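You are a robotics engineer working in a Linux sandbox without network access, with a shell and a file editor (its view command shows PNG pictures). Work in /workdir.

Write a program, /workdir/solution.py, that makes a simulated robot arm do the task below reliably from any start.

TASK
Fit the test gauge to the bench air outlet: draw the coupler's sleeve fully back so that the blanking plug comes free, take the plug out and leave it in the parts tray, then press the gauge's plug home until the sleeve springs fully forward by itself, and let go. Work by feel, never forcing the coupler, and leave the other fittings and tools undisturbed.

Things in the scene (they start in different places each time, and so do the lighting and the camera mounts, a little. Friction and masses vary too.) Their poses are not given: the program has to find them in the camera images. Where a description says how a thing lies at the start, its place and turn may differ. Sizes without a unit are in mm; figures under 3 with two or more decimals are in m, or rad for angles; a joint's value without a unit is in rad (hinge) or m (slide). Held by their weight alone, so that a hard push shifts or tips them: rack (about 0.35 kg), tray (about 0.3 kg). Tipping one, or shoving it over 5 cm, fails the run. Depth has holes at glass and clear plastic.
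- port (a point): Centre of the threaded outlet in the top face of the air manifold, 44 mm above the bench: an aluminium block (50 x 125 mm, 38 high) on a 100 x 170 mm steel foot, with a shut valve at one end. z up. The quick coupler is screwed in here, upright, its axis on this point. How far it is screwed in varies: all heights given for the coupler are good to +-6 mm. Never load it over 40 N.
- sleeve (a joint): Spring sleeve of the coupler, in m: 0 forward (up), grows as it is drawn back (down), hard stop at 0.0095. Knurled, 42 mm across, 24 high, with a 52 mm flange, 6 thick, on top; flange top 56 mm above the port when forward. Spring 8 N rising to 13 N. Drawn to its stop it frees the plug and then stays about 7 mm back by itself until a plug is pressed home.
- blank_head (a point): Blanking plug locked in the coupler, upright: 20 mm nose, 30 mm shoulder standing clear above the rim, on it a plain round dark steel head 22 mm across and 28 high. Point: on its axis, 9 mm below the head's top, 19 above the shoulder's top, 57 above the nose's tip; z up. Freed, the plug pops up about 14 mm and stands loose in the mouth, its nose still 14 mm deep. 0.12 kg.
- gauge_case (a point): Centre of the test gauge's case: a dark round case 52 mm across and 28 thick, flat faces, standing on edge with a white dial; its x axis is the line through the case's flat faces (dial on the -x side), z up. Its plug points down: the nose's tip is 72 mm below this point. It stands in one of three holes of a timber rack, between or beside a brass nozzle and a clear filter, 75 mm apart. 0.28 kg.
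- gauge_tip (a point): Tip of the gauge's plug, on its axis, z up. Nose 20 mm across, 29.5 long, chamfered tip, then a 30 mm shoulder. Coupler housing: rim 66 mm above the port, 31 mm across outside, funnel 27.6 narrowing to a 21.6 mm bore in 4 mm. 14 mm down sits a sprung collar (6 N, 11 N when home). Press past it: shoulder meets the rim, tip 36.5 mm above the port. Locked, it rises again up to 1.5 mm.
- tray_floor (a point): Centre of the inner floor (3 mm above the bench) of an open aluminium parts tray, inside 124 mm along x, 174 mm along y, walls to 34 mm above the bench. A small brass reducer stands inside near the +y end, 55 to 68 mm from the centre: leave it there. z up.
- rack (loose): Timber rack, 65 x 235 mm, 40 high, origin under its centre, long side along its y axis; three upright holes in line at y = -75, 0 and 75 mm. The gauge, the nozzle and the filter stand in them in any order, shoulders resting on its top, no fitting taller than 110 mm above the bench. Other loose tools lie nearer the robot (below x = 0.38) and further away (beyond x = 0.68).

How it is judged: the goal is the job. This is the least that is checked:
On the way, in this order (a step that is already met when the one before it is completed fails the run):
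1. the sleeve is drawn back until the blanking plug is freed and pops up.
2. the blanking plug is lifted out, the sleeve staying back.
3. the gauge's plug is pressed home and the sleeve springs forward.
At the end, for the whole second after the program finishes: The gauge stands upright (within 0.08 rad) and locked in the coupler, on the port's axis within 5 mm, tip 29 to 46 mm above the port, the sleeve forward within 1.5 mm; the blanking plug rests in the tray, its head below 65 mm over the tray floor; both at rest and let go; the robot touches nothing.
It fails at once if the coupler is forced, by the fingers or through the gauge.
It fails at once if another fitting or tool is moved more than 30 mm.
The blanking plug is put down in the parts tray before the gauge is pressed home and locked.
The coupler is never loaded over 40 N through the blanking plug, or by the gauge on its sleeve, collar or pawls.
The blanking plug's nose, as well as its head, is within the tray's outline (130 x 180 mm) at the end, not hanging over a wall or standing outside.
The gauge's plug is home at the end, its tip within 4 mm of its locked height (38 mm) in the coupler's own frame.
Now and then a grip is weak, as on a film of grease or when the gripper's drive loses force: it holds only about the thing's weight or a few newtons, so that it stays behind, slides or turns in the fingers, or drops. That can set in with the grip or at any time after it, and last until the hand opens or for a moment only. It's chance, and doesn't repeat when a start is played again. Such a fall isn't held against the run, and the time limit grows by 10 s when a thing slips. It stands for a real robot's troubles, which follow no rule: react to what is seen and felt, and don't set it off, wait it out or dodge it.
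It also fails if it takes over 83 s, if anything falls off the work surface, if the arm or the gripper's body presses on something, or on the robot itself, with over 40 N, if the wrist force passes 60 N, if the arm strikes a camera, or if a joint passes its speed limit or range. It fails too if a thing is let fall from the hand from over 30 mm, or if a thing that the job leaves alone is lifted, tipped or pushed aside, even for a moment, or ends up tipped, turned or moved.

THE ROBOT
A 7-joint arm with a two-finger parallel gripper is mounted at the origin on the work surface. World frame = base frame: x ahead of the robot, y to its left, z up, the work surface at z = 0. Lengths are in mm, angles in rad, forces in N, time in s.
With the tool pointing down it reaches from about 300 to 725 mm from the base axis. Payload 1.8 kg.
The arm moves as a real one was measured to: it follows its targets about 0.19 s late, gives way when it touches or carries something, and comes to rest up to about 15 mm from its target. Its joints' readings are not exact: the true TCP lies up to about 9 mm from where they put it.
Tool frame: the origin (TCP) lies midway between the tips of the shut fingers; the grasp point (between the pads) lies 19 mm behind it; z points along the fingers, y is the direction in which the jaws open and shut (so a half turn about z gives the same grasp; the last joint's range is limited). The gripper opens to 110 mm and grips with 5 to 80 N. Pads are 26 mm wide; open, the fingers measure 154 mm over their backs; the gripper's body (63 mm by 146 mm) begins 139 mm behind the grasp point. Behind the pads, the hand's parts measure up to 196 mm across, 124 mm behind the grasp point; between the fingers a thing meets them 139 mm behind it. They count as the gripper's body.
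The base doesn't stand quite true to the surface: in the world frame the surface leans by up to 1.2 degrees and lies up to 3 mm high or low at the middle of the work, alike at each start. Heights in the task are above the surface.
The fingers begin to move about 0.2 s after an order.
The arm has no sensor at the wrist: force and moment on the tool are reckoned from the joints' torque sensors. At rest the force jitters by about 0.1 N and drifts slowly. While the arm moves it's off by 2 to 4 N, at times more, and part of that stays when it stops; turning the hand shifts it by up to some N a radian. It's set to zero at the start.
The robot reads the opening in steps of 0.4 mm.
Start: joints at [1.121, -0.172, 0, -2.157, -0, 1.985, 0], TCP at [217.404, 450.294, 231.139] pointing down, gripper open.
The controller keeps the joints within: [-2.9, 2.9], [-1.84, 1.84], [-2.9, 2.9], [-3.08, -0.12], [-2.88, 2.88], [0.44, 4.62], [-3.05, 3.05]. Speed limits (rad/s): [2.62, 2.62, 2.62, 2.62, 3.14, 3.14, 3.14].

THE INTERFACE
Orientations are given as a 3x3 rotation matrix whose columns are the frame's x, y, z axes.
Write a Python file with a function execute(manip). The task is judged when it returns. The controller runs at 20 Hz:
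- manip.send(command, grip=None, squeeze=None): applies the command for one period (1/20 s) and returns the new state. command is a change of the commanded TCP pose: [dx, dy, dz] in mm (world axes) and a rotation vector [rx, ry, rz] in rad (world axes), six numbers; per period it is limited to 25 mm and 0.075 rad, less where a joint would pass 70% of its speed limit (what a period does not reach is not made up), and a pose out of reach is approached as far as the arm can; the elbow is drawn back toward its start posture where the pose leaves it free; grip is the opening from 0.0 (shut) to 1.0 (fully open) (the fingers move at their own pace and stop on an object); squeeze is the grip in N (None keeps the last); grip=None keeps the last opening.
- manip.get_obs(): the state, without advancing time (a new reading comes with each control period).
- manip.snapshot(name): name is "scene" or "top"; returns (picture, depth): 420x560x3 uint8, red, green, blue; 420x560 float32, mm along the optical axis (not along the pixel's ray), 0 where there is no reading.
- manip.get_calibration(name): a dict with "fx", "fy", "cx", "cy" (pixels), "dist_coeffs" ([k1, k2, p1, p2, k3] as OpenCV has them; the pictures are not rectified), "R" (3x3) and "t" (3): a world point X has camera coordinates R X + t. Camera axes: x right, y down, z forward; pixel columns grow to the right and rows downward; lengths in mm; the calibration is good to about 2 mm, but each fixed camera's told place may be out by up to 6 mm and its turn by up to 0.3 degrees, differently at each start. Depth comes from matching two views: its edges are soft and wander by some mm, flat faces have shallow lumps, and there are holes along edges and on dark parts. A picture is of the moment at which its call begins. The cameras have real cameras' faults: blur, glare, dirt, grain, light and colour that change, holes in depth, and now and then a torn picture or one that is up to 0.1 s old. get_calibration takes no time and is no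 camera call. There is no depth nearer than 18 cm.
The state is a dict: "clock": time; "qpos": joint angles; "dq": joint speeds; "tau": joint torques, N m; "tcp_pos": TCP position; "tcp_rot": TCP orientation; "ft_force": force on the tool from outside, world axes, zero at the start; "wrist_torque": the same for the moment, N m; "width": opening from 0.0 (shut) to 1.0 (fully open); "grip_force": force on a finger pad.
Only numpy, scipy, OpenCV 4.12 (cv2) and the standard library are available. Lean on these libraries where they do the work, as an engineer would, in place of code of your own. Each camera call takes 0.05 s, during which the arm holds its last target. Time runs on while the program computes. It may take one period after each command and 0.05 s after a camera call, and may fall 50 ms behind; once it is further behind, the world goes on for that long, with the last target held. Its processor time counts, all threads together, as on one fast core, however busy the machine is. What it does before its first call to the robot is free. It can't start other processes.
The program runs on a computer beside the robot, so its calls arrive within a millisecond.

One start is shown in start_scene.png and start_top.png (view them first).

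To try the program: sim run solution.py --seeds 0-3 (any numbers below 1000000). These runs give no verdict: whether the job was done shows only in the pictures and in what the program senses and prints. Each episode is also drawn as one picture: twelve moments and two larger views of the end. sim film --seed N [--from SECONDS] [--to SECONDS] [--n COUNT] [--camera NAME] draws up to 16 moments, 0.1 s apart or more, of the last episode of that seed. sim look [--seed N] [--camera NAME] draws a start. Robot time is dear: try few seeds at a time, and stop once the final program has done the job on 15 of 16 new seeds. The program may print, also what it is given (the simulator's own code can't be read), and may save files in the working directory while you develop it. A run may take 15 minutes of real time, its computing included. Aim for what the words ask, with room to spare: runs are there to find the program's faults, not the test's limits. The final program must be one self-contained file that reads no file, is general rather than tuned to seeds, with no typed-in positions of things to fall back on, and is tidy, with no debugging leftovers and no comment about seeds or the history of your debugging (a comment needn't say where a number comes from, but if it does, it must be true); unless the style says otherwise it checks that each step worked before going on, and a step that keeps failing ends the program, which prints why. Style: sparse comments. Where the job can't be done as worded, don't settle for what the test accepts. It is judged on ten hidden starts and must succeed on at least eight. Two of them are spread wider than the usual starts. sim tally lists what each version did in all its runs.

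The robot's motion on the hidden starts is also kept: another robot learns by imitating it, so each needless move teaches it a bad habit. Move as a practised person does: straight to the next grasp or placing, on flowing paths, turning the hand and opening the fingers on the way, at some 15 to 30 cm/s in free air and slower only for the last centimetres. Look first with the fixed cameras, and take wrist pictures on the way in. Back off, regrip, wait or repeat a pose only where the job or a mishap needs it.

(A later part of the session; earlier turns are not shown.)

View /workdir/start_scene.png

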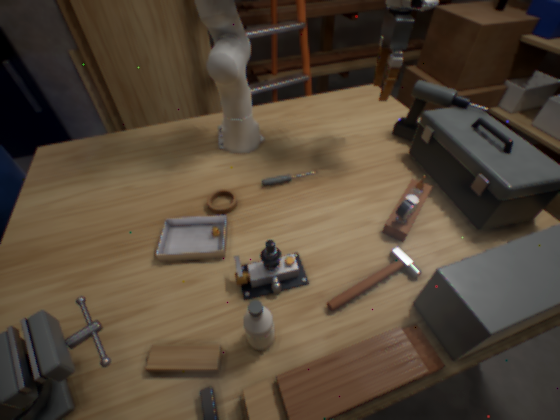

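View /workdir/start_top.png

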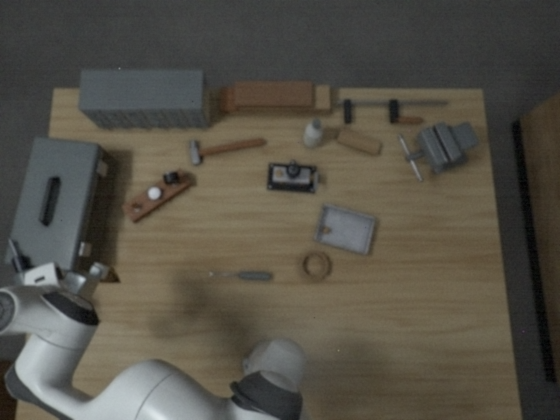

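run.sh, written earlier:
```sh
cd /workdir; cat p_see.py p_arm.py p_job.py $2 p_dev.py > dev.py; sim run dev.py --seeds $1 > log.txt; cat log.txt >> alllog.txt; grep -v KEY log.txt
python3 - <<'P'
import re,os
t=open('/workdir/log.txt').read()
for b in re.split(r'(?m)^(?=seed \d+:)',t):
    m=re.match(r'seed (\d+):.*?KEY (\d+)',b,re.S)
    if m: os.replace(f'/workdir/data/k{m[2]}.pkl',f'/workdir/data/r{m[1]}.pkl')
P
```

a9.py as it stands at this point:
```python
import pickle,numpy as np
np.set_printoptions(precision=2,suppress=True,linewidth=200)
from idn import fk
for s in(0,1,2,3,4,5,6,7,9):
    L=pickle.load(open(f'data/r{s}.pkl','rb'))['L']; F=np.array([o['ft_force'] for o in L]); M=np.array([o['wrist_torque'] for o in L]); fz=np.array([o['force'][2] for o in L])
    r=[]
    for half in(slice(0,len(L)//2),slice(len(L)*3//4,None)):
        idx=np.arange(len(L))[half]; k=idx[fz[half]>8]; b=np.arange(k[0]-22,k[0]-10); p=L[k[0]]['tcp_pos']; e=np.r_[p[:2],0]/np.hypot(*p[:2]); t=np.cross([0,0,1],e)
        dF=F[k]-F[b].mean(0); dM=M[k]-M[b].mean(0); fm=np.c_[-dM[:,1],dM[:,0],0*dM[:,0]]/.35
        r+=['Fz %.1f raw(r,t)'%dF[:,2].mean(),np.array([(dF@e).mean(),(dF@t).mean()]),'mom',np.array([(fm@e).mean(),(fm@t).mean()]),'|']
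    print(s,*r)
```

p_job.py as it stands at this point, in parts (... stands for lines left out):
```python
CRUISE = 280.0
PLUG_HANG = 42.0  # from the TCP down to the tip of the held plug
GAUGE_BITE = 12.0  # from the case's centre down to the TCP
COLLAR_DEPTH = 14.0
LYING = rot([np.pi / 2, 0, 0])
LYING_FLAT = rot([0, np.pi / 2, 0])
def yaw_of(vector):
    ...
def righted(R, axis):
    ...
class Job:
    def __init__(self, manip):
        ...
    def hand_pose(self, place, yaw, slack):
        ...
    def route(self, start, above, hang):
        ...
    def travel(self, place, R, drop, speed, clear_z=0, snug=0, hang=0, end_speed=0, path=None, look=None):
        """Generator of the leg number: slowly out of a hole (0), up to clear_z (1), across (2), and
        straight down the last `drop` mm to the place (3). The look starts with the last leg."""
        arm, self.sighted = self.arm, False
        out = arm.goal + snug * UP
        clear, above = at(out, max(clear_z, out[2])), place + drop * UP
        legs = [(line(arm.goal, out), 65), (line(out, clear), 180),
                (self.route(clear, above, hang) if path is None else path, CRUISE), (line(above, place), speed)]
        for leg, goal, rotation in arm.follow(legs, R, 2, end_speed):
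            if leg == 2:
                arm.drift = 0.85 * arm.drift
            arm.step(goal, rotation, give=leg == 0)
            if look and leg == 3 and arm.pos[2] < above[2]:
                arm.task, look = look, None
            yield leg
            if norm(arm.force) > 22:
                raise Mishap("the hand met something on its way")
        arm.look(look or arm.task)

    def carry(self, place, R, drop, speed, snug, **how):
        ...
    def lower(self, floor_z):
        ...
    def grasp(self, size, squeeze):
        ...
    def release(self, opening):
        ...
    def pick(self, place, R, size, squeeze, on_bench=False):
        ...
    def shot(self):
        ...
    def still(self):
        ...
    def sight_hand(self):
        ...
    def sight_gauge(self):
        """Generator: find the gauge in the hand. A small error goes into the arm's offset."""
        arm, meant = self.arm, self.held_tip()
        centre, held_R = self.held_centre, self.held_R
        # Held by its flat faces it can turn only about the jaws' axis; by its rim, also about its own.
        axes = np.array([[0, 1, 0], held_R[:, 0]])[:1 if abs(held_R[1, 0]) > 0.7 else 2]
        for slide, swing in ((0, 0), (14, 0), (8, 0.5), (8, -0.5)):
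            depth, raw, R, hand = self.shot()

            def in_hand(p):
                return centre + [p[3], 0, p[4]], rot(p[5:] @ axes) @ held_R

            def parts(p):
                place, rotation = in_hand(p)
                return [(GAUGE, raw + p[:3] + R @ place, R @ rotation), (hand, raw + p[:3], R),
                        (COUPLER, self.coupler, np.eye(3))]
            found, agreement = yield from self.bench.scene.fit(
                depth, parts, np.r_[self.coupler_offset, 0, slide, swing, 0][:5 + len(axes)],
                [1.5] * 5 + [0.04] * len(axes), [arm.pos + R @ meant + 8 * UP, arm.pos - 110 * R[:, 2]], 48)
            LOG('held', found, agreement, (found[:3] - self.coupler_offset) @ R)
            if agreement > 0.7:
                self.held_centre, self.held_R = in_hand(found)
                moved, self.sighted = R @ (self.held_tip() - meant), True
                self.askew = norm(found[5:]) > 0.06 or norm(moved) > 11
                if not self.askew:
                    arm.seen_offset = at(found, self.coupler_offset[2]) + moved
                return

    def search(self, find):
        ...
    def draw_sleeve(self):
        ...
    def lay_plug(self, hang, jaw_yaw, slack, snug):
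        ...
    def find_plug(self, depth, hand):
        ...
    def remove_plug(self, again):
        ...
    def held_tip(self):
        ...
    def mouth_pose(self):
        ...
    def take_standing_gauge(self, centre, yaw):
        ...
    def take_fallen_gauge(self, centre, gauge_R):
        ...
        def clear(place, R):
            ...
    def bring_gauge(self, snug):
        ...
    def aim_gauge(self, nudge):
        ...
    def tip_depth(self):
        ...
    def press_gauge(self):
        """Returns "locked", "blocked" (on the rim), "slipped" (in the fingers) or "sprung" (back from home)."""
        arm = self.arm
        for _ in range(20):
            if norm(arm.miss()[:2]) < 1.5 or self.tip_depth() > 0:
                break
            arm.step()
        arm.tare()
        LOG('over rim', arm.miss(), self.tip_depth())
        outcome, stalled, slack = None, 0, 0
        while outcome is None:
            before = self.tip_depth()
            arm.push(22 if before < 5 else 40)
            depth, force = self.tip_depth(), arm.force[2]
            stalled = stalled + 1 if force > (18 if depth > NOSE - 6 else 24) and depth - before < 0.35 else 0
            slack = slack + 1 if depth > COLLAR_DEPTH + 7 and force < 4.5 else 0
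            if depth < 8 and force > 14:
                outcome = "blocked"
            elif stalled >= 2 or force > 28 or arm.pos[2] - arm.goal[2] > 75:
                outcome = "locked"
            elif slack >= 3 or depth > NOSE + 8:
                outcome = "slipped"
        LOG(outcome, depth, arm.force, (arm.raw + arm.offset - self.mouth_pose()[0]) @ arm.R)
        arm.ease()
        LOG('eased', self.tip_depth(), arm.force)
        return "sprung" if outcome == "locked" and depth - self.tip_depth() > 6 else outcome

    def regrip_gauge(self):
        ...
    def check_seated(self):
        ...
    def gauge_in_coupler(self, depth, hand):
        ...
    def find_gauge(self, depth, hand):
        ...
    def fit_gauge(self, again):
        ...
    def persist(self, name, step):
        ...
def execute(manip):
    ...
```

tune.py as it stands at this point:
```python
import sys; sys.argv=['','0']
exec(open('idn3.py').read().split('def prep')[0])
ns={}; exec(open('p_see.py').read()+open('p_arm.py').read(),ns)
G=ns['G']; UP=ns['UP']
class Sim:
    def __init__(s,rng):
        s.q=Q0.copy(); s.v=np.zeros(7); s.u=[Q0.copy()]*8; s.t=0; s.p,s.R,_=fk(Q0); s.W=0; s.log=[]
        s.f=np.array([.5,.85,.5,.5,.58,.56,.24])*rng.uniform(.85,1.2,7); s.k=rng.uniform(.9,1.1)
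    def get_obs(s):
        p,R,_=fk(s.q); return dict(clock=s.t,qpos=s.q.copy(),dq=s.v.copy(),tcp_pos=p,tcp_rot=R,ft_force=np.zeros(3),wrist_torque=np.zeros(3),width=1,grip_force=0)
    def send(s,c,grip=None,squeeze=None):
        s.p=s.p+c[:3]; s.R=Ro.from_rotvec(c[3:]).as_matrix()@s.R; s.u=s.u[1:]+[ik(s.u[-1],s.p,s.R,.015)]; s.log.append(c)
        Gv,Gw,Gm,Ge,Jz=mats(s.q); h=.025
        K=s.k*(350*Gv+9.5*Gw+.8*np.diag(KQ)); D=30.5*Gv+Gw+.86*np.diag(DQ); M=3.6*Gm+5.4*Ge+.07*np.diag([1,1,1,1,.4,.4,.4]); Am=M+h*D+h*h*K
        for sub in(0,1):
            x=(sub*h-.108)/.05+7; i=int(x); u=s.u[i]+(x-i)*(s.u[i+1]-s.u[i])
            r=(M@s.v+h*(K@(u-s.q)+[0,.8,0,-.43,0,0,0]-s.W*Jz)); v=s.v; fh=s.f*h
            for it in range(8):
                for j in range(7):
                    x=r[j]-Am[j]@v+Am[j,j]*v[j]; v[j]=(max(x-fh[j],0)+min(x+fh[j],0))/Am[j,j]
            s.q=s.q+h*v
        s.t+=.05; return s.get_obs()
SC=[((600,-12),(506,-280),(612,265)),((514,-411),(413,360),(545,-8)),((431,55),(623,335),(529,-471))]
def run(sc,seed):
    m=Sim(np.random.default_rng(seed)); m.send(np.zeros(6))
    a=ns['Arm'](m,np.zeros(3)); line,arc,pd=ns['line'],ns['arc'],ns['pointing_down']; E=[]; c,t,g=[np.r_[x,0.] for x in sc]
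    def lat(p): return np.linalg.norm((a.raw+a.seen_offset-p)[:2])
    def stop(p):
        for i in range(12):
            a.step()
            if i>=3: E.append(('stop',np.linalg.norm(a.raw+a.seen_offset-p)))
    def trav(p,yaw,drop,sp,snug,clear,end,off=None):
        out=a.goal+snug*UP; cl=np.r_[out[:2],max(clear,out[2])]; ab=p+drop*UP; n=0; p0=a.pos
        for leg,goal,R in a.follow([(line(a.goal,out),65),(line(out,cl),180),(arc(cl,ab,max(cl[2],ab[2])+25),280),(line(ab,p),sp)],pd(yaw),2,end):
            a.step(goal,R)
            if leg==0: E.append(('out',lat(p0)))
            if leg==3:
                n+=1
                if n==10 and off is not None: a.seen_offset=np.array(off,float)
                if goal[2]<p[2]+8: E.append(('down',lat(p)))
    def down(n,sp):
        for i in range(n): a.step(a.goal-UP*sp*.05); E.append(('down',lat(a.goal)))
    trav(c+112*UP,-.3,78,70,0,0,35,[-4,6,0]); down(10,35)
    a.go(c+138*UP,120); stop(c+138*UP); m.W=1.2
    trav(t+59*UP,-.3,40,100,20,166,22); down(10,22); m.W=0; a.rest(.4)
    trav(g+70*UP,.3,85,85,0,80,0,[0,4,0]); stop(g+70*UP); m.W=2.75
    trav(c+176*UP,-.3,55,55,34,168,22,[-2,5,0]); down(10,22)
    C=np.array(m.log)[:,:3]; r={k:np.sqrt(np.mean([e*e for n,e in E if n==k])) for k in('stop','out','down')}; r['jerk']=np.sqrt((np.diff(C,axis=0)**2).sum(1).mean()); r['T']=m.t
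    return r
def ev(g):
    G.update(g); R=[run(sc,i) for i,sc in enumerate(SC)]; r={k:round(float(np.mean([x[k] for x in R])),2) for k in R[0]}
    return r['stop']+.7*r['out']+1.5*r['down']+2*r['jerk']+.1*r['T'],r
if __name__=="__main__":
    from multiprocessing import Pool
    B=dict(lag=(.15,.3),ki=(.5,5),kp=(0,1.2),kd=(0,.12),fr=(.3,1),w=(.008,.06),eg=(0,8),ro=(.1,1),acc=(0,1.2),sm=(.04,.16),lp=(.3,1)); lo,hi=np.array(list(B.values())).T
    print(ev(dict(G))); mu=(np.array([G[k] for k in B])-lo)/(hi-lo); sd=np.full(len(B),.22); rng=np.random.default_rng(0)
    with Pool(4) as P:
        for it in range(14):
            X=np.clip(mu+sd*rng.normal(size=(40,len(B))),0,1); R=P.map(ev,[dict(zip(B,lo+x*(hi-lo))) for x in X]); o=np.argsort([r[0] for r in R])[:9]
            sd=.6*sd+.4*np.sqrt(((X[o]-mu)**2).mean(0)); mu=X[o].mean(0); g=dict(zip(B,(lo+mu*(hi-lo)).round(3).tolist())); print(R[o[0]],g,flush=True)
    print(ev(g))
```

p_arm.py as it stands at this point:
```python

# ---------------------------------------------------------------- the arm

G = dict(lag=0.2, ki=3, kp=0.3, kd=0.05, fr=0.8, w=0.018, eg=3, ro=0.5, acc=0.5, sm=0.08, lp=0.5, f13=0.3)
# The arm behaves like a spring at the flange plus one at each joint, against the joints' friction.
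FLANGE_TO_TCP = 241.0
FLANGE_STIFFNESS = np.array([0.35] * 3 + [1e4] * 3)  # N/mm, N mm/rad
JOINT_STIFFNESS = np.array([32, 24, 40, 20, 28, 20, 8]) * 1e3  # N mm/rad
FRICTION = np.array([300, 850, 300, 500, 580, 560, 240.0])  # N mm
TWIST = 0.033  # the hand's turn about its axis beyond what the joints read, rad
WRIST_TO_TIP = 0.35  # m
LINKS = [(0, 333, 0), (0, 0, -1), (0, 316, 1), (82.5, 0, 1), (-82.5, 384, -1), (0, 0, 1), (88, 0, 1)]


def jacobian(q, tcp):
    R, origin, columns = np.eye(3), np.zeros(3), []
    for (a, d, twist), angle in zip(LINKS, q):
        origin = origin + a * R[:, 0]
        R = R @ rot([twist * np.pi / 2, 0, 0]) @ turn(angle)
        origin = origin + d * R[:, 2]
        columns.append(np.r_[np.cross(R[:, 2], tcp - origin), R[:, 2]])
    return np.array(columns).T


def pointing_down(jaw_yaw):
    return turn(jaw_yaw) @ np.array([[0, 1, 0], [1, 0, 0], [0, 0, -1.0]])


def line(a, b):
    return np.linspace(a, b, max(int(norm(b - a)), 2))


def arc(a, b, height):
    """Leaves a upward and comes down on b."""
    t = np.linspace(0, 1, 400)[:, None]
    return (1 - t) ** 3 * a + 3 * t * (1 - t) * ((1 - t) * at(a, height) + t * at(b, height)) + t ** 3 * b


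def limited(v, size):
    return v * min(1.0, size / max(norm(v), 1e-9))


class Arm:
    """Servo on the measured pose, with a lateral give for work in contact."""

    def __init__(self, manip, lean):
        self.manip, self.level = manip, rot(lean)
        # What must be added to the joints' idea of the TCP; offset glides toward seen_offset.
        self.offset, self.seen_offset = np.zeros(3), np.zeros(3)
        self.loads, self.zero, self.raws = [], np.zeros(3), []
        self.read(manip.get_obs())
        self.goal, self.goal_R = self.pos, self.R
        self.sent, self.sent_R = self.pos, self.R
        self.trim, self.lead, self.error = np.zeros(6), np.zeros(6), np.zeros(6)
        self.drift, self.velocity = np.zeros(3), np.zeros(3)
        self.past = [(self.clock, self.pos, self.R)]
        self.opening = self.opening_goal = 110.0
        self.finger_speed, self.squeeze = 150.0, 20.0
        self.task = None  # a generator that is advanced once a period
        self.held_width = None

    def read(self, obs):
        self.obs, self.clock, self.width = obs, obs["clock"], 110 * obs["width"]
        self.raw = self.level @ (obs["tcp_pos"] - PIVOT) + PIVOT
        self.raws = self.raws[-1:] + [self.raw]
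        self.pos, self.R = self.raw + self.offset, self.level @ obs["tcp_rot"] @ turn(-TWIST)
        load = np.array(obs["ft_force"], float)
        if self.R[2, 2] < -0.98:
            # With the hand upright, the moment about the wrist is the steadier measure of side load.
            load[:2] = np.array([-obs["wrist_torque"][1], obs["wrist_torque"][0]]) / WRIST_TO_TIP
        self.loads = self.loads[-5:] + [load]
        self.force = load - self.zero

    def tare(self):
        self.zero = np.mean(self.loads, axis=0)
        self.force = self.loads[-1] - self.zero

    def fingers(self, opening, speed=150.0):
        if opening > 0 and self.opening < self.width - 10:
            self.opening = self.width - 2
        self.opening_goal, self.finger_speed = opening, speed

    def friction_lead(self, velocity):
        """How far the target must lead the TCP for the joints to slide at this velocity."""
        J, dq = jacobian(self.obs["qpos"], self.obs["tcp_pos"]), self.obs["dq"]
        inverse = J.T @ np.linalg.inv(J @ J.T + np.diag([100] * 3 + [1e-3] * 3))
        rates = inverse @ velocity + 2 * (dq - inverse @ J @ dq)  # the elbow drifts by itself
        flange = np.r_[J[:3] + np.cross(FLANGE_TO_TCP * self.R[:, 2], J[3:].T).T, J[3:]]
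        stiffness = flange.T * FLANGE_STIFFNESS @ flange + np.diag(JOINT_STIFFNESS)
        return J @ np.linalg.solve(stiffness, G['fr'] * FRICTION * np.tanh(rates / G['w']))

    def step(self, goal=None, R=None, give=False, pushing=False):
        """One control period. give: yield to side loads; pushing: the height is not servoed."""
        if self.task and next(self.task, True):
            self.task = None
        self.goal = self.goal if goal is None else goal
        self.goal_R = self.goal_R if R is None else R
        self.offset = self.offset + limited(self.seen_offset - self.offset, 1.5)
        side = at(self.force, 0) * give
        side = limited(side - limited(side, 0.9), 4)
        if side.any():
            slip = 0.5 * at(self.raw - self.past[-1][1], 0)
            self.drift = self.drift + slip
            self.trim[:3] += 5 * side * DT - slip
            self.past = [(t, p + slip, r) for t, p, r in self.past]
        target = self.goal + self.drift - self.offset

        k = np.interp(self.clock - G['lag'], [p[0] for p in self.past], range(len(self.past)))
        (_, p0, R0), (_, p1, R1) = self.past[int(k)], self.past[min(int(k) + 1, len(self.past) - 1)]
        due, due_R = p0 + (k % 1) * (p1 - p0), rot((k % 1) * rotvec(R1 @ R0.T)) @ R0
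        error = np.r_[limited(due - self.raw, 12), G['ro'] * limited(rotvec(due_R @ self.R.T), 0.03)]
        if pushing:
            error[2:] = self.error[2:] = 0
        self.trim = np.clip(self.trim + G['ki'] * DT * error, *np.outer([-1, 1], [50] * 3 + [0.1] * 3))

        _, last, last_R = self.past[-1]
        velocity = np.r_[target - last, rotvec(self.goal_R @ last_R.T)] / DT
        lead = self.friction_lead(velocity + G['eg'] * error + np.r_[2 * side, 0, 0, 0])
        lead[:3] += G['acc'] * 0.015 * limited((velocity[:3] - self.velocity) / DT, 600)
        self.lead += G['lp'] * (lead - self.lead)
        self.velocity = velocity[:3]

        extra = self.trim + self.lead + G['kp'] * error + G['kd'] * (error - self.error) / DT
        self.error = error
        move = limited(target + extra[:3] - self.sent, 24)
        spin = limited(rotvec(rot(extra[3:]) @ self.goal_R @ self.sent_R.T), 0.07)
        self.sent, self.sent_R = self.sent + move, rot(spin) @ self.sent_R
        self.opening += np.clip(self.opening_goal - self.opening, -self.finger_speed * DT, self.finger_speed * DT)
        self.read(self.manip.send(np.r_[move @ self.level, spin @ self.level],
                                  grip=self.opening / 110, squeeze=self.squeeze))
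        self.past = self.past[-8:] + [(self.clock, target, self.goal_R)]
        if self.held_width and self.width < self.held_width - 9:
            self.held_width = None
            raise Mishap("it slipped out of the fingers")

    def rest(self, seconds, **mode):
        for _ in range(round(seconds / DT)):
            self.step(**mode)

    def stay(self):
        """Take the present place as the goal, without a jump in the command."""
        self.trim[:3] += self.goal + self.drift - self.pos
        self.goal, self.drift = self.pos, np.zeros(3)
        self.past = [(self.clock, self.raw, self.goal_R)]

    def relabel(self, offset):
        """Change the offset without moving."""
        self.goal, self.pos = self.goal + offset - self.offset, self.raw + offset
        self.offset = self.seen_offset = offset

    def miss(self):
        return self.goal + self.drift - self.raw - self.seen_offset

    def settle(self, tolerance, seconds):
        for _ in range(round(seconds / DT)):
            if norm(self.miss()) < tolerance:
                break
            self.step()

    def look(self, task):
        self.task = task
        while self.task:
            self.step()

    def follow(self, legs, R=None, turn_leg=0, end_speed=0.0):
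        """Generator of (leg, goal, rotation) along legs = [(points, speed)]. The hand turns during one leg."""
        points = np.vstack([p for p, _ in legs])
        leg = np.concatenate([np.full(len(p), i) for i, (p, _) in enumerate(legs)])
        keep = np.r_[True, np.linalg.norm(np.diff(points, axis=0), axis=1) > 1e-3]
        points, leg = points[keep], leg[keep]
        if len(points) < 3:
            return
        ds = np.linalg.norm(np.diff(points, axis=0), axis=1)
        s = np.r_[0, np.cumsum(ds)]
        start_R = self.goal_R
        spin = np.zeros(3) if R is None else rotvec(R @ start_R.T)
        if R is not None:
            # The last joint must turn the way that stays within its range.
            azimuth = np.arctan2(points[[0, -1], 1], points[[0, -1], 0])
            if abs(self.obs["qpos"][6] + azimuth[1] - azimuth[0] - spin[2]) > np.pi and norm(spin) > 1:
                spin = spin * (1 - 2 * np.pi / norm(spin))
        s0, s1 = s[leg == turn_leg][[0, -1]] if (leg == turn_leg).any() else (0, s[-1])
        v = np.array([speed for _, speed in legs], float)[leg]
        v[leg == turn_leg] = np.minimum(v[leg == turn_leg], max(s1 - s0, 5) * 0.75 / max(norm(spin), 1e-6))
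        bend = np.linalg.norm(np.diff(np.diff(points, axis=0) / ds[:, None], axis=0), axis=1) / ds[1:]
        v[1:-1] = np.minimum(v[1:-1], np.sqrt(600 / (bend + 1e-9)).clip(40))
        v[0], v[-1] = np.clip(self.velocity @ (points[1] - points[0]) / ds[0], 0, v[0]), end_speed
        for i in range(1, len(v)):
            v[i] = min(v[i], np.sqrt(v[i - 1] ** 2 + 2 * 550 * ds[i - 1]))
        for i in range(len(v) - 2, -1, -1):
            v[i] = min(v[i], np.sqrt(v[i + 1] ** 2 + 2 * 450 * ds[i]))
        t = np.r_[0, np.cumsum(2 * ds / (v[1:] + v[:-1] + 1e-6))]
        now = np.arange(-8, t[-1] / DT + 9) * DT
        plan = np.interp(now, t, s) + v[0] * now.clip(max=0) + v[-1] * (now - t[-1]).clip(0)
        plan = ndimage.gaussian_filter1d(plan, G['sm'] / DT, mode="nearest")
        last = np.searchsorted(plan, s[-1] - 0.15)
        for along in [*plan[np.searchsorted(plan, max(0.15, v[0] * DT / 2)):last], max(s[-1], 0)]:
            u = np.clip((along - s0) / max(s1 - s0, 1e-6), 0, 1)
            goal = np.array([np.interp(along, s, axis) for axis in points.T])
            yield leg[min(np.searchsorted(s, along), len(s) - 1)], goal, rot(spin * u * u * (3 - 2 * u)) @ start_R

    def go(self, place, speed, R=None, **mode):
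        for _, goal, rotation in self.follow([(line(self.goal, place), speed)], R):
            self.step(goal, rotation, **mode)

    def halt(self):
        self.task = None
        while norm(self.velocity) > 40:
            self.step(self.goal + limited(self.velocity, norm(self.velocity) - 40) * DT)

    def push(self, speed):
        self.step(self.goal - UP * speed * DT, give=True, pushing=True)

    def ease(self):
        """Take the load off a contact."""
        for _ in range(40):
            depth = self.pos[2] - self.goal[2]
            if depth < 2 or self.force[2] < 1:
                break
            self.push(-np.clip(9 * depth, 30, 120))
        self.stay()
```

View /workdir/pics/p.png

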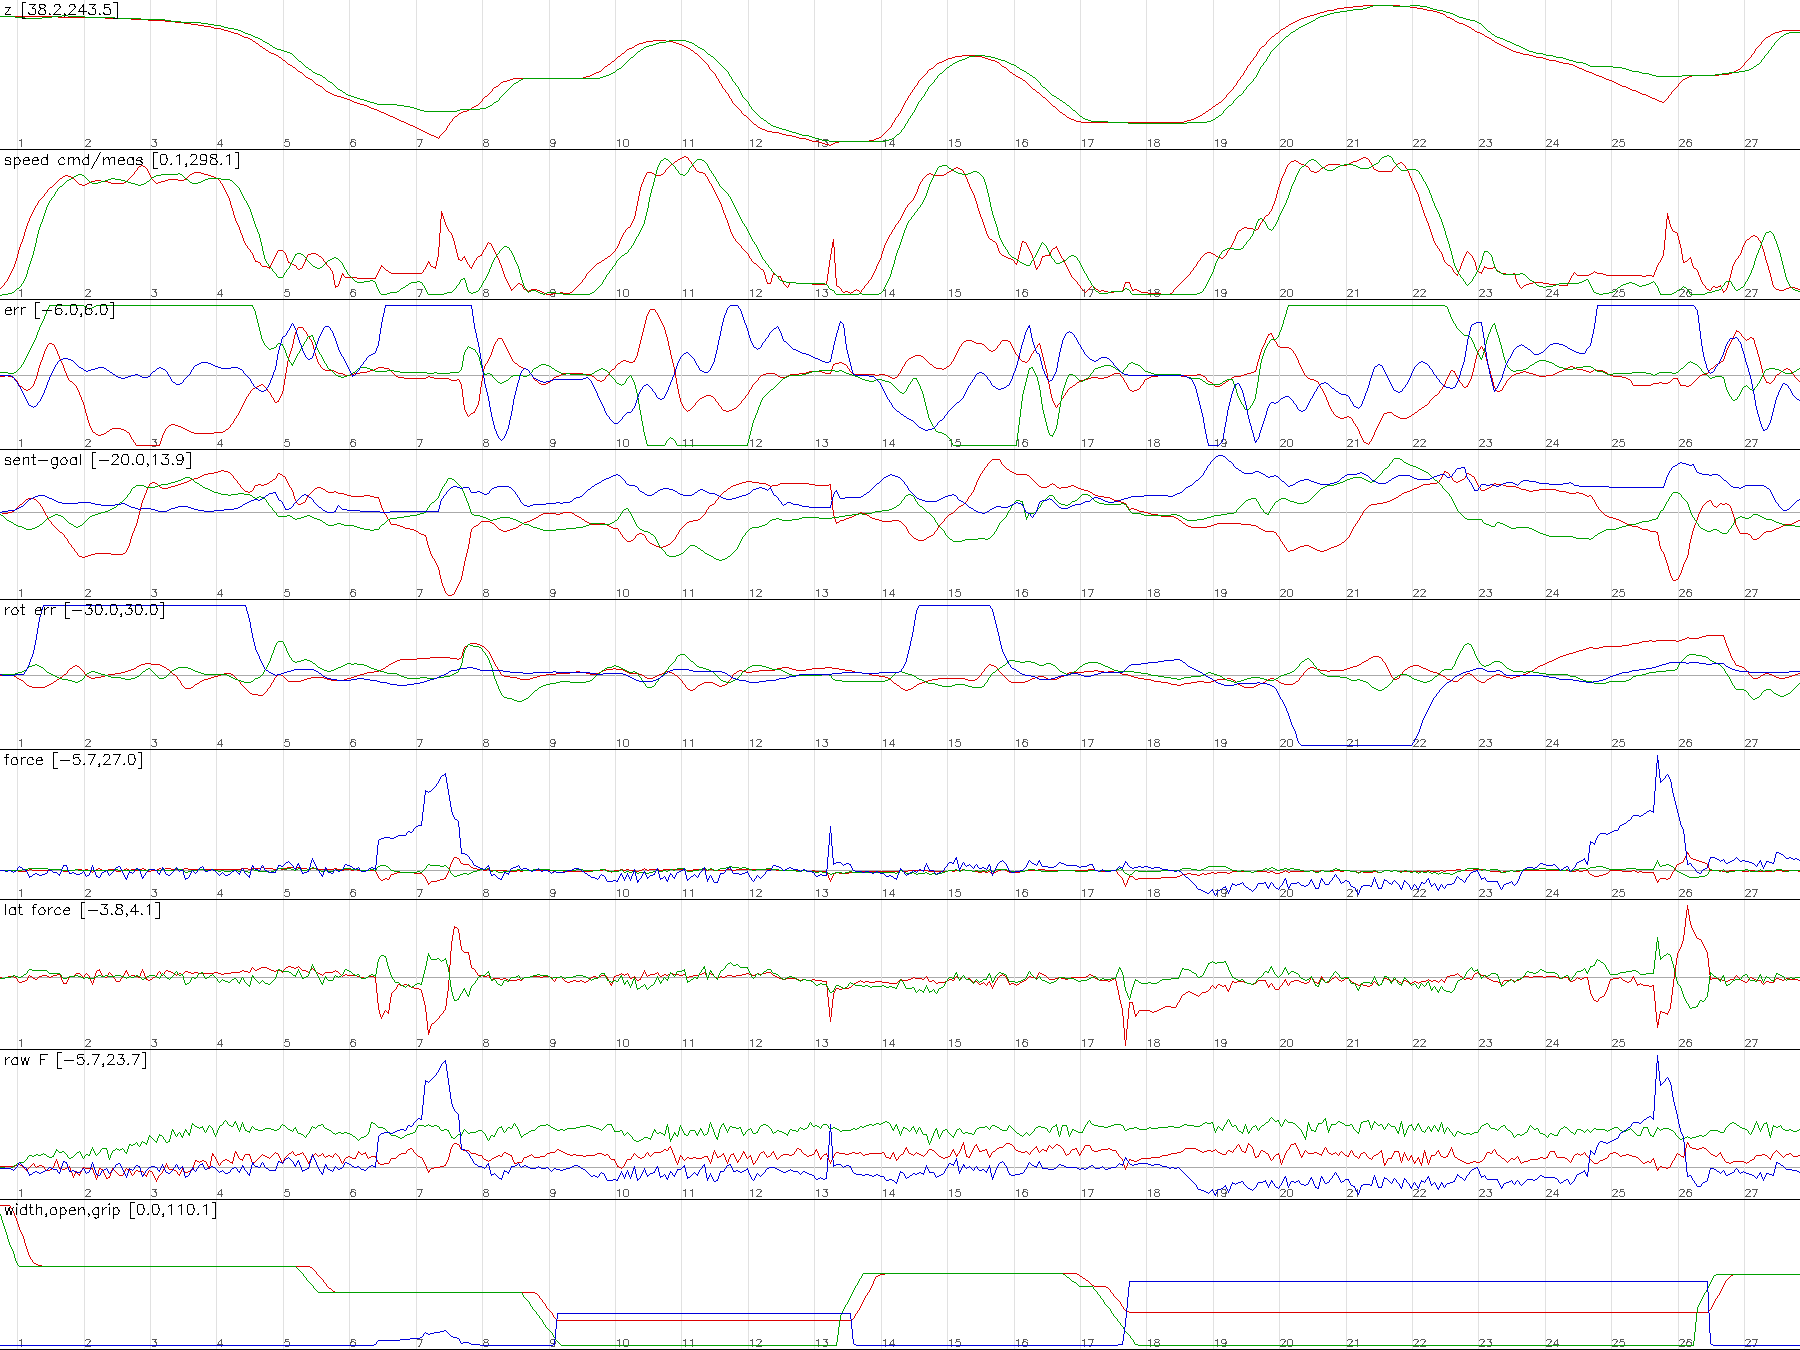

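```bash
cd /workdir; python3 - <<'E'
import pickle,numpy as np
np.set_printoptions(precision=0,suppress=True)
for s in(8,10,11,12):
    D=pickle.load(open(f'data/r{s}.pkl','rb')); L=D['L']; T=np.array([o['clock'] for o in L]); P=np.array([o['raw'] for o in L]); V=np.gradient(P,T,axis=0)
    for n,o,_ in D['S'][10:13]:
        k=np.searchsorted(T,o['clock']); print(s,np.hypot(*V[k-2:k+9,:2].T),V[k,2].round())
s=open('p_arm.py').read()
s=s.replace("        lead = self.spring_lead(velocity + 6 * error + np.r_[2 * side, 0, 0, 0], pushing * max(self.force[2], 0))","""        press = np.clip(0.45 * (self.raw[2] - target[2] - 0.15 * velocity[2]), 0, max(self.force[2], 0)) * pushing
        lead = self.spring_lead(velocity + 6 * error + np.r_[2 * side, 0, 0, 0], 0.8 * press)""")
open('p_arm.py','w').write(s)
s=open('p_job.py').read()
s=s.replace("arm.push(22 if before < 5 else 40)","arm.push(40 if 5 < before < NOSE - 8 else 24 if before < 5 or arm.force[2] < 15 else 32)".replace("40 if 5 < before < NOSE - 8 else 24 if before < 5 or arm.force[2] < 15 else 32","22 if before < 5 else 40 if before < NOSE - 8 else 28"))
s=s.replace("""            if look and leg == 3 and arm.pos[2] < above[2]:
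""","""            steady = norm((arm.raw - arm.raws[0])[:2]) < 14 * DT
            if look and leg == 3 and arm.pos[2] < above[2] - (0 if steady else 16):
""")
open('p_job.py','w').write(s)
E
bash run.sh 13 i_ps.py | grep -v 'fallen?';bash run.sh 14,15 i_pd.py | grep -v 'fallen?'
```

```text
8 [86. 47. 19.  5.  8. 22. 32. 28. 15. 10. 19.] -57.0
8 [74. 60. 50. 34. 24. 12. 12. 18. 19. 16. 11.] -55.0
8 [84. 52. 27.  2.  8. 20. 26. 20. 10. 10. 17.] -41.0
10 [115.  87.  58.  18.  12.  15.  17.  12.   2.  11.  19.] -60.0
10 [92. 54. 25.  6. 14. 26. 31. 24. 13. 11. 19.] -55.0
10 [57. 41. 30. 18. 12.  4.  9. 14. 14. 11. 11.] -73.0
11 [104.  71.  35.   1.   5.  21.  33.  31.  19.  11.  16.] -46.0
11 [102.  85.  66.  34.  22.  13.  13.  16.  14.  13.  12.] -49.0
11 [83. 49. 25.  4. 10. 21. 25. 18.  5. 10. 15.] -45.0
12 [89. 61. 40. 19. 16. 16. 12.  5.  5. 15. 22.] -65.0
12 [92. 55. 30.  9. 13. 26. 32. 26. 12.  8. 22.] -53.0
12 [58. 40. 26. 19. 22. 23. 17.  6.  6. 14. 15.] -40.0
seed 13: ran (31.76 s, 0.16 s of it while the program computed)
  peaks (forces smoothed over 0.04 s; joint_speed as a share of its limit): {'wrist_N': 20.74, 'joint_speed': 0.25}
  printed:
    0.66 gauge [ 477.05 -399.55   82.5 ] 0.03 [ 466.99 -402.38   82.5 ] 0.1 0.94 coupler [554.58 -86.5   -1.87] tray [537.87 306.5    0.  ]
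    4.46 hand [-4.14  5.93 -1.91] 0.93 [0. 0. 0.]
    4.96 near [-0.72 -0.68 16.93] 48.53
    6.36 sleeve -0.21 -10.5 [-3.44 -0.75 21.22] [  0.14  -0.32 -10.5 ]
    6.76 eased [ 0.23 -0.43 -7.38] [0.   0.28 0.07]
    8.31 grasp 19.04 24.99 [554.24 -86.19 136.09] [-0.16 -0.36  0.01]
    8.31 felt [ 0.25 -0.38  0.04]
    INJECT 8.3583
    The grip is weak: taking it anew.
    10.36 grasp 19.04 25.0 [554.65 -86.19 137.59] [ 0.13 -0.26  0.91]
    14.21 tray [ 1.46 -0.01  0.86] [-0.11  0.12  2.52] 19.04
    18.71 hand [-2.81  6.19 -2.37] 0.91 [-4.14  5.93 -1.91]
    19.46 at pick [0.22 0.56 2.24]
    20.21 grasp 25.76 49.98 [ 466.82 -402.92   70.95] [-0.89  0.08  2.78]
    23.86 held [-4.42  7.01 -3.79 -2.12  1.1   0.06] 0.83 [ 1.02 -0.44  1.88]
    25.16 held [-4.27  7.91 -2.3   1.11 -0.44 -0.03] 0.88 [ 1.96 -0.43  0.27]
    26.01 over rim [ 0.42 -0.41 -2.06] -8.06
    28.31 locked 29.0 [-1.37 -0.38 19.54] [ 4.82  0.53 28.4 ]
    28.71 eased 27.87 [-0.74  0.55  4.78]
    30.46 in coupler? [-0.25 -0.06 -7.23 -0.  ] 0.91
    The gauge is fitted and the plug is in the tray.
seed 13 drawn, picture: /workdir/pics/film_34_13.png
1 run
seed 14: ran (36.53 s, 0.33 s of it while the program computed)
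  peaks (forces smoothed over 0.04 s; joint_speed as a share of its limit): {'wrist_N': 20.63, 'joint_speed': 0.45}
  printed:
    0.61 gauge [594.74  -5.35  82.5 ] -0.61 [595.67  -7.74  82.5 ] -0.66 0.94 coupler [ 413.46 -358.59   -4.97] tray [554.93 281.54   0.  ]
    5.31 hand [ 2.06  8.36 -4.83] 0.92 [0. 0. 0.]
    5.81 near [-0.45  1.11 16.15] 48.53
    7.26 sleeve -1.79 -11.93 [-2.64  2.48 20.66] [ -0.81   0.51 -11.93]
    7.66 eased [-0.4   0.49 -8.66] [-0.03 -0.11 -0.3 ]
    9.21 grasp 18.67 25.0 [ 413.23 -358.14  133.17] [-0.15  0.03 -0.54]
    9.21 felt [-0.5   0.06 -0.14]
    INJECT 10.7583
    Removing the plug: it slipped out of the fingers.
    13.01 in coupler? [-27.45 -16.31 -35.8    0.  ] 0.05
    13.17 fallen 0.92 (array([ 461.84, -100.95,    5.61]), array([0.18, 0.96, 0.2 ]), array([-0.98,  0.19, -0.05]))
    15.62 hand [-1.03  7.44  1.69] 0.92 [ 2.06  8.36 -3.4 ]
    16.87 at pick [-0.45 -0.01  2.16]
    17.62 grasp 23.89 24.94 [468.03 -66.08   4.22] [0.   0.09 0.88]
    21.77 tray [ 0.96 -0.3  -4.06] [-0.77 -0.31  3.64] 23.89
    24.97 hand [-3.02  8.71  0.3 ] 0.91 [-1.03  7.44  1.69]
    25.57 at pick [-0.37 -0.32  2.09]
    26.32 grasp 25.76 49.93 [596.16  -7.56  71.37] [-0.36 -0.28  3.59]
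    30.22 held [ 1.87  7.71 -5.92 -2.13 -0.33 -0.01] 0.86 [0.55 0.39 2.52]
    30.57 over rim [-0.16  0.08 -6.97] -12.97
    33.02 locked 30.38 [-2.69  1.   19.28] [-2.23  0.84 30.07]
    33.42 eased 28.11 [-0.29 -0.98  0.15]
    35.17 in coupler? [ 0.92 -0.93 -5.55 -0.02] 0.94
    The gauge is fitted and the plug is in the tray.
seed 15: ran (27.65 s, 0.3 s of it while the program computed)
  peaks (forces smoothed over 0.04 s; joint_speed as a share of its limit): {'wrist_N': 20.99, 'joint_speed': 0.33}
  printed:
    0.63 gauge [492.41 138.33  82.5 ] -0.03 [493.49 133.95  82.5 ] -0.08 0.94 coupler [ 458.42 -355.96    1.9 ] tray [507.82 -79.5    0.  ]
    5.08 hand [ 0.99  4.49 -5.34] 0.92 [0. 0. 0.]
    5.73 near [-0.14  0.04 24.32] 41.44
    7.23 sleeve -0.66 -10.96 [-2.98  1.54 20.21] [ -0.15   0.43 -10.96]
    7.63 eased [-0.14  0.48 -7.55] [-0.5  -0.06  0.99]
    9.18 grasp 19.04 25.0 [ 457.83 -355.3   139.79] [ 0.01 -0.11 -1.02]
    9.18 felt [-0.82  0.34  0.11]
    INJECT 10.7333
    Removing the plug: it slipped out of the fingers.
    13.03 in coupler? [-29.11 -15.59 -36.94  -0.  ] 0.05
    13.13 fallen 0.92 (array([ 499.77, -123.27,    8.83]), array([0.16, 0.97, 0.19]), array([-0.97,  0.19, -0.16]))
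    15.78 hand [-2.87  1.66  3.18] 0.91 [ 0.99  4.49 -4.88]
    16.43 at pick [-0.7   0.53  1.36]
    17.18 grasp 25.76 49.87 [493.34 134.22  70.56] [-0.11  0.79  1.52]
    21.53 held [ 1.62  5.12 -5.04  0.81 -3.6  -0.  ] 0.84 [-0.38 -0.8   0.16]
    21.78 over rim [-0.96 -0.08 -9.88] -15.88
    24.18 locked 29.79 [-2.8   1.02 19.25] [ 1.21  1.09 26.18]
    24.53 eased 27.62 [-0.16 -0.47 -3.87]
    26.28 in coupler? [ 0.01 -1.16 -5.01 -0.02] 0.93
    The gauge is fitted and the plug is in the tray.
seed 14 drawn, picture: /workdir/pics/film_36_14.png
seed 15 drawn, picture: /workdir/pics/film_36_15.png
2 run
```

```bash
cd /workdir; cat > tune2.py <<'E'
s=open('tune.py').read().split('if __name__')[0].replace("G=ns['G']; ","G={}; ")
s=s.replace("                n+=1\n","                n+=1\n                if a.pos[2]<ab[2]: VV[-1].append(round(np.linalg.norm((a.raw-a.raws[0])[:2])*20))\n").replace("n=0; p0=a.pos","n=0; p0=a.pos; VV.append([])").replace("if n==10 and off","if n==16 and off")
VV=[]; exec(s); print(ev({}))
for v in VV[:8]: print(v[:10])
E
python3 tune2.py; python3 - <<'E'
s=open('/workdir/p_arm.py').read()
s=s.replace('''    return (1 - t) ** 3 * a + 3 * t * (1 - t) * ((1 - t) * at(a, height) + t * at(b, height)) + t ** 3 * b
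''','''    across = t ** 3 * (10 - 15 * t + 6 * t * t)
    return at(a, 0) + across * at(b - a, 0) + UP * ((1 - t) ** 3 * a[2] + 3 * t * (1 - t) * height + t ** 3 * b[2])
''')
a=s.index("        now = np.arange(-8"); b=s.index("    def go(")
s=s[:a]+'''        now = np.arange(-10, t[-1] / DT + 11) * DT
        along = np.interp(now, t, s)
        u = np.clip((along - s0) / max(s1 - s0, 1e-6), 0, 1)
        plan = np.column_stack([np.interp(along, s, axis) for axis in points.T] + [u * u * (3 - 2 * u), along])
        for end, time, tangent in ((0, now.clip(max=0), points[1] - points[0]), (-1, (now - t[-1]).clip(0), points[-1] - points[-2])):
            plan += np.outer(v[end] * time, np.r_[tangent / ds[end], 0, 1])
        plan = ndimage.gaussian_filter1d(plan, 0.14 / DT, axis=0, mode="nearest")
        first, last = np.searchsorted(plan[:, 4], [max(0.15, v[0] * DT / 2), s[-1] - max(0.15, v[-1] * DT / 2)])
        for row in plan[first:last]:
            yield leg[np.searchsorted(s, row[4])], row[:3], rot(spin * row[3]) @ start_R
        yield leg[-1], points[-1], rot(spin) @ start_R

'''+s[b:]
open('/workdir/p_arm.py','w').write(s)
E
python3 tune2.py
```

```text
(9.363999999999999, {'stop': 1.05, 'out': 1.63, 'down': 2.0, 'jerk': 1.07, 'T': 20.33})
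[49, 33, 27, 22, 14, 3, 9, 13, 15, 14]
[33, 21, 13, 6, 3, 3, 5]
[41, 27, 20, 25, 34, 31, 20, 10, 9, 11]
[32, 25, 22, 18, 12, 8, 6, 6, 6, 6]
[29, 12, 20, 31, 38, 29, 14, 9, 7, 3]
[50, 34, 29, 26, 24, 20, 13, 9]
[66, 49, 39, 32, 25, 15, 6, 4, 8, 10]
[65, 30, 12, 5, 20, 25, 20, 11, 7, 10]
(9.181000000000001, {'stop': 1.05, 'out': 1.73, 'down': 1.99, 'jerk': 0.93, 'T': 20.75})
[39, 30, 21, 13, 4, 5, 11, 13, 10, 6]
[24, 16, 10, 7, 6, 6, 6]
[48, 36, 28, 24, 28, 28, 23, 15, 11, 10]
[34, 26, 20, 16, 12, 9, 8, 7, 6, 6]
[17, 24, 34, 41, 32, 16, 9, 7, 3, 5]
[35, 29, 27, 24, 19, 16, 17]
[61, 49, 39, 30, 20, 11, 2, 4, 8, 9]
[38, 20, 8, 11, 19, 20, 14, 9, 8, 8]
```

```bash
cd /workdir; python3 - <<'E'
s=open('p_job.py').read()
s=s.replace("< 14 * DT","< 24 * DT").replace("(0 if steady else 16)","(0 if steady else 14)")
s=s.replace('''                self.held_centre, self.held_R = in_hand(found)
                moved, self.sighted = R @ (self.held_tip() - meant), True
                self.askew = norm(found[5:]) > 0.06 or norm(moved) > 11
                if not self.askew:
                    arm.seen_offset = at(found, self.coupler_offset[2]) + moved
''','''                self.held_centre, self.held_R = in_hand(found)
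                moved, self.sighted = self.held_tip() - meant, True
                self.askew = norm(found[5:]) > 0.1 or norm(moved) > 11
                if not self.askew:
                    self.held_centre, self.held_R = centre + moved, held_R
                    arm.seen_offset = at(found, self.coupler_offset[2]) + R @ moved
''')
s=s.replace("        outcome, stalled, slack = None, 0, 0\n","        outcome, stalled, slack = None, 0, 0\n        aimed = arm.goal + arm.drift  #DEV\n").replace("(arm.raw + arm.offset - self.mouth_pose()[0]) @ arm.R)","((arm.pos - aimed) @ arm.R)[:2])")
open('p_job.py','w').write(s)
E
cat inj.py > i_gs.py; echo "inject((2,0.95))" >> i_gs.py
bash run.sh 16 i_gs.py | grep -v 'fallen?' | tail -n +10;bash run.sh 17,18,19 i_gd.py | grep -Ev 'fallen\?| near | sleeve | felt | tray '
```

```text
    8.18 felt [ 0.07 -1.09  0.24]
    12.18 tray [ 1.51  0.57 -4.36] [-0.34 -0.09  3.59] 19.04
    16.43 hand [ 3.14  9.62 -5.28] 0.91 [ 0.28  9.58 -4.83]
    17.23 at pick [-0.22  0.24  2.  ]
    17.98 grasp 25.76 49.78 [ 588.03 -384.81   71.19] [ 0.18 -0.44  3.01]
    INJECT 18.975
    Fitting the gauge: it slipped out of the fingers.
    21.12 in rack? [0.6  0.05 0.  ] 0.92
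    23.52 hand [ 3.8  10.27 -6.4 ] 0.91 [ 0.28  9.58 -4.83]
    24.27 at pick [-0.11  0.04  1.89]
    25.02 grasp 25.76 49.98 [ 588.25 -385.03   70.91] [0.22 1.07 1.42]
    28.73 held [ 1.69  9.69 -5.8  -2.2   3.96  0.  ] 0.9 [0.5  1.32 0.97]
    29.12 over rim [ 0.25  0.64 -8.57] -14.57
    31.43 locked 29.02 [-1.02  1.01 18.05] [0.41 0.07]
    31.77 eased 26.78 [0.9  0.96 0.16]
    33.62 in coupler? [ 0.75 -0.5  -5.96  0.04] 0.92
    The gauge is fitted and the plug is in the tray.
seed 16 drawn, picture: /workdir/pics/film_37_16.png
1 run
seed 17: ran (41.54 s, 1.79 s of it while the program computed)
  peaks (forces smoothed over 0.04 s; joint_speed as a share of its limit): {'wrist_N': 39.02, 'joint_speed': 0.31}
  printed:
    5.18 hand [ 7.37  5.1  -4.11] 0.92 [0. 0. 0.]
    7.83 eased [ 1.25  1.4  -6.88] [ 1.14 -0.28  0.2 ]
    9.43 grasp 18.67 25.0 [ 484.34 -385.5   129.75] [-0.44 -0.68 -0.2 ]
    17.18 hand [-1.31  2.79 -4.85] 0.92 [ 7.37  5.1  -4.33]
    17.88 at pick [-2.03 -1.21  0.02]
    18.98 grasp 25.76 50.0 [540.06 320.41  71.64] [-1.24 -0.57  3.99]
    INJECT 21.0333
    Fitting the gauge: it slipped out of the fingers.
    23.28 in rack? [-2.21  0.96  0.  ] 0.08
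    23.28 in coupler? [-36.06 -27.79 -35.99   0.12] 0.14
    23.72 fallen 0.92 (array([597.14,  30.81,  16.76]), array([ 0.93, -0.36,  0.03]), array([ 0.02, -0.03, -1.  ]))
    23.84 plans [(-1.0, 0.6), (np.float64(0.13), 0.6), (np.float64(0.13), 0.6), (np.float64(0.13), 0.6), (np.float64(0.13), 0.6), (np.float64(-0.19), 0.4), (np.float64(0.37), 0.4), (0.4, 0.4), (0.4, 0.4), (0.4, 0.4)] True
    26.69 hand [43.76 -4.05 36.66] 0.23 [ 7.37  5.1  -4.33]
    27.04 hand [46.13 -2.33 36.7 ] 0.26 [ 7.37  5.1  -4.33]
    Fitting the gauge: the hand met something on its way.
    29.39 in rack? [-3.66  1.74  0.  ] 0.1
    29.39 in coupler? [-34.89 -27.64 -36.94   0.45] 0.12
    29.83 fallen 0.78 (array([ 481.23, -390.29,   67.  ]), array([0.06, 0.4 , 0.92]), array([-0.83,  0.53, -0.17]))
    33.78 hand [ 6.06  5.88 -5.06] 0.92 [ 7.37  5.1  -4.33]
    35.33 at pick [ 0.27 -0.61 16.46]
    36.03 grasp 47.41 50.0 [ 481.38 -390.82   71.44] [ 1.9  -1.45 -1.01]
    Fitting the gauge: the fingers did not close on it.
    38.38 in rack? [-3.06  3.06  0.  ] 0.08
    38.38 in coupler? [-34.1  -28.93 -34.04   1.48] 0.06
    38.82 fallen 0.89 (array([596.7 ,  30.89,  16.71]), array([ 0.93, -0.37,  0.04]), array([ 0.02, -0.05, -1.  ]))
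    38.93 plans [(np.float64(0.16), 0.6), (np.float64(0.16), 0.6), (np.float64(0.16), 0.6), (np.float64(0.16), 0.6), (np.float64(0.16), 0.6), (np.float64(0.21), 0.4), (0.4, 0.4), (0.4, 0.4), (0.4, 0.4), (0.4, 0.4)] True
    Fitting the gauge: the hand met something on its way.
    Stopped: fitting the gauge keeps failing.
seed 18: ran (40.36 s, 1.01 s of it while the program computed)
  peaks (forces smoothed over 0.04 s; joint_speed as a share of its limit): {'wrist_N': 19.83, 'joint_speed': 0.33}
  printed:
    5.33 hand [ 2.55  7.21 -3.74] 0.93 [0. 0. 0.]
    7.83 eased [ 0.54 -0.31 -6.67] [0.12 0.25 2.98]
    9.43 grasp 18.67 24.97 [ 569.22 -390.64  130.72] [-0.17  0.09 -0.21]
    17.43 hand [-0.97  4.93 -3.83] 0.88 [ 2.55  7.21 -4.61]
    18.33 at pick [ 0.28 -0.32  2.17]
    19.08 grasp 25.76 49.87 [510.66 436.94  71.24] [-0.63 -0.5   4.54]
    INJECT 21.1333
    Fitting the gauge: it slipped out of the fingers.
    23.38 in rack? [-3.68 10.21  0.  ] 0.09
    23.38 in coupler? [-25.48 -21.2  -29.29   1.44] 0.03
    24.07 fallen 0.88 (array([533.75, 153.07,  24.1 ]), array([ 0.38, -0.9 ,  0.23]), array([ 0.92,  0.38, -0.03]))
    24.13 plans [(0.4, 0.8), (0.4, 0.8), (0.4, 0.8), (0.4, 0.8), (0.4, 0.8)] False
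    26.83 hand [ 1.48  5.11 -2.62] 0.7 [ 2.55  7.21 -4.61]
    27.98 at pick [0.4  0.23 3.91]
    28.73 grasp 25.76 59.97 [531.24 159.71  21.51] [-0.16  0.26 -4.33]
    33.23 held [ 3.4   6.95 -7.71 -0.74 -3.04  0.01] 0.86 [-0.83 -0.26  3.1 ]
    33.58 over rim [  0.43  -0.41 -10.21] -16.2
    36.53 locked 28.81 [-0.48  0.87 18.99] [-18.36   2.15]
    37.13 eased 26.13 [ 0.89 -0.25  0.85]
    38.98 in coupler? [ 0.16  0.6  -5.85 -0.04] 0.94
    The gauge is fitted and the plug is in the tray.
seed 19: ran (31.32 s, 0.23 s of it while the program computed)
  peaks (forces smoothed over 0.04 s; joint_speed as a share of its limit): {'wrist_N': 22.0, 'joint_speed': 0.37}
  printed:
    5.22 hand [-1.36  9.27 -1.71] 0.93 [0. 0. 0.]
    7.77 eased [ 0.6  -0.45 -5.7 ] [-0.37 -0.14  0.66]
    9.32 grasp 19.04 25.0 [ 580.43 -353.14  135.84] [-0.24  0.13 -0.31]
    17.87 hand [-5.84  4.95  0.76] 0.9 [-1.36  9.27 -3.31]
    18.62 at pick [ 0.88 -1.9   1.35]
    19.37 grasp 27.62 5.84 [427.04 191.46  70.76] [ 0.38 -0.36  0.87]
    The grip is weak: taking it anew.
    20.37 grasp 25.76 50.0 [426.86 191.86  70.76] [-0.05  0.22  0.19]
    24.72 held [-0.35  7.   -4.48 -1.77 -1.63 -0.03] 0.82 [2.48 0.05 1.17]
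    25.27 over rim [-0.21 -0.76 -9.41] -15.43
    27.67 locked 29.04 [-2.04  0.74 19.03] [0.45 0.99]
    28.12 eased 26.79 [ 0.04 -0.64  2.01]
    29.97 in coupler? [ 1.07 -0.73 -5.49 -0.  ] 0.91
    The gauge is fitted and the plug is in the tray.
seed 17 drawn, picture: /workdir/pics/film_40_17.png
seed 18 drawn, picture: /workdir/pics/film_40_18.png
seed 19 drawn, picture: /workdir/pics/film_40_19.png
3 run
```

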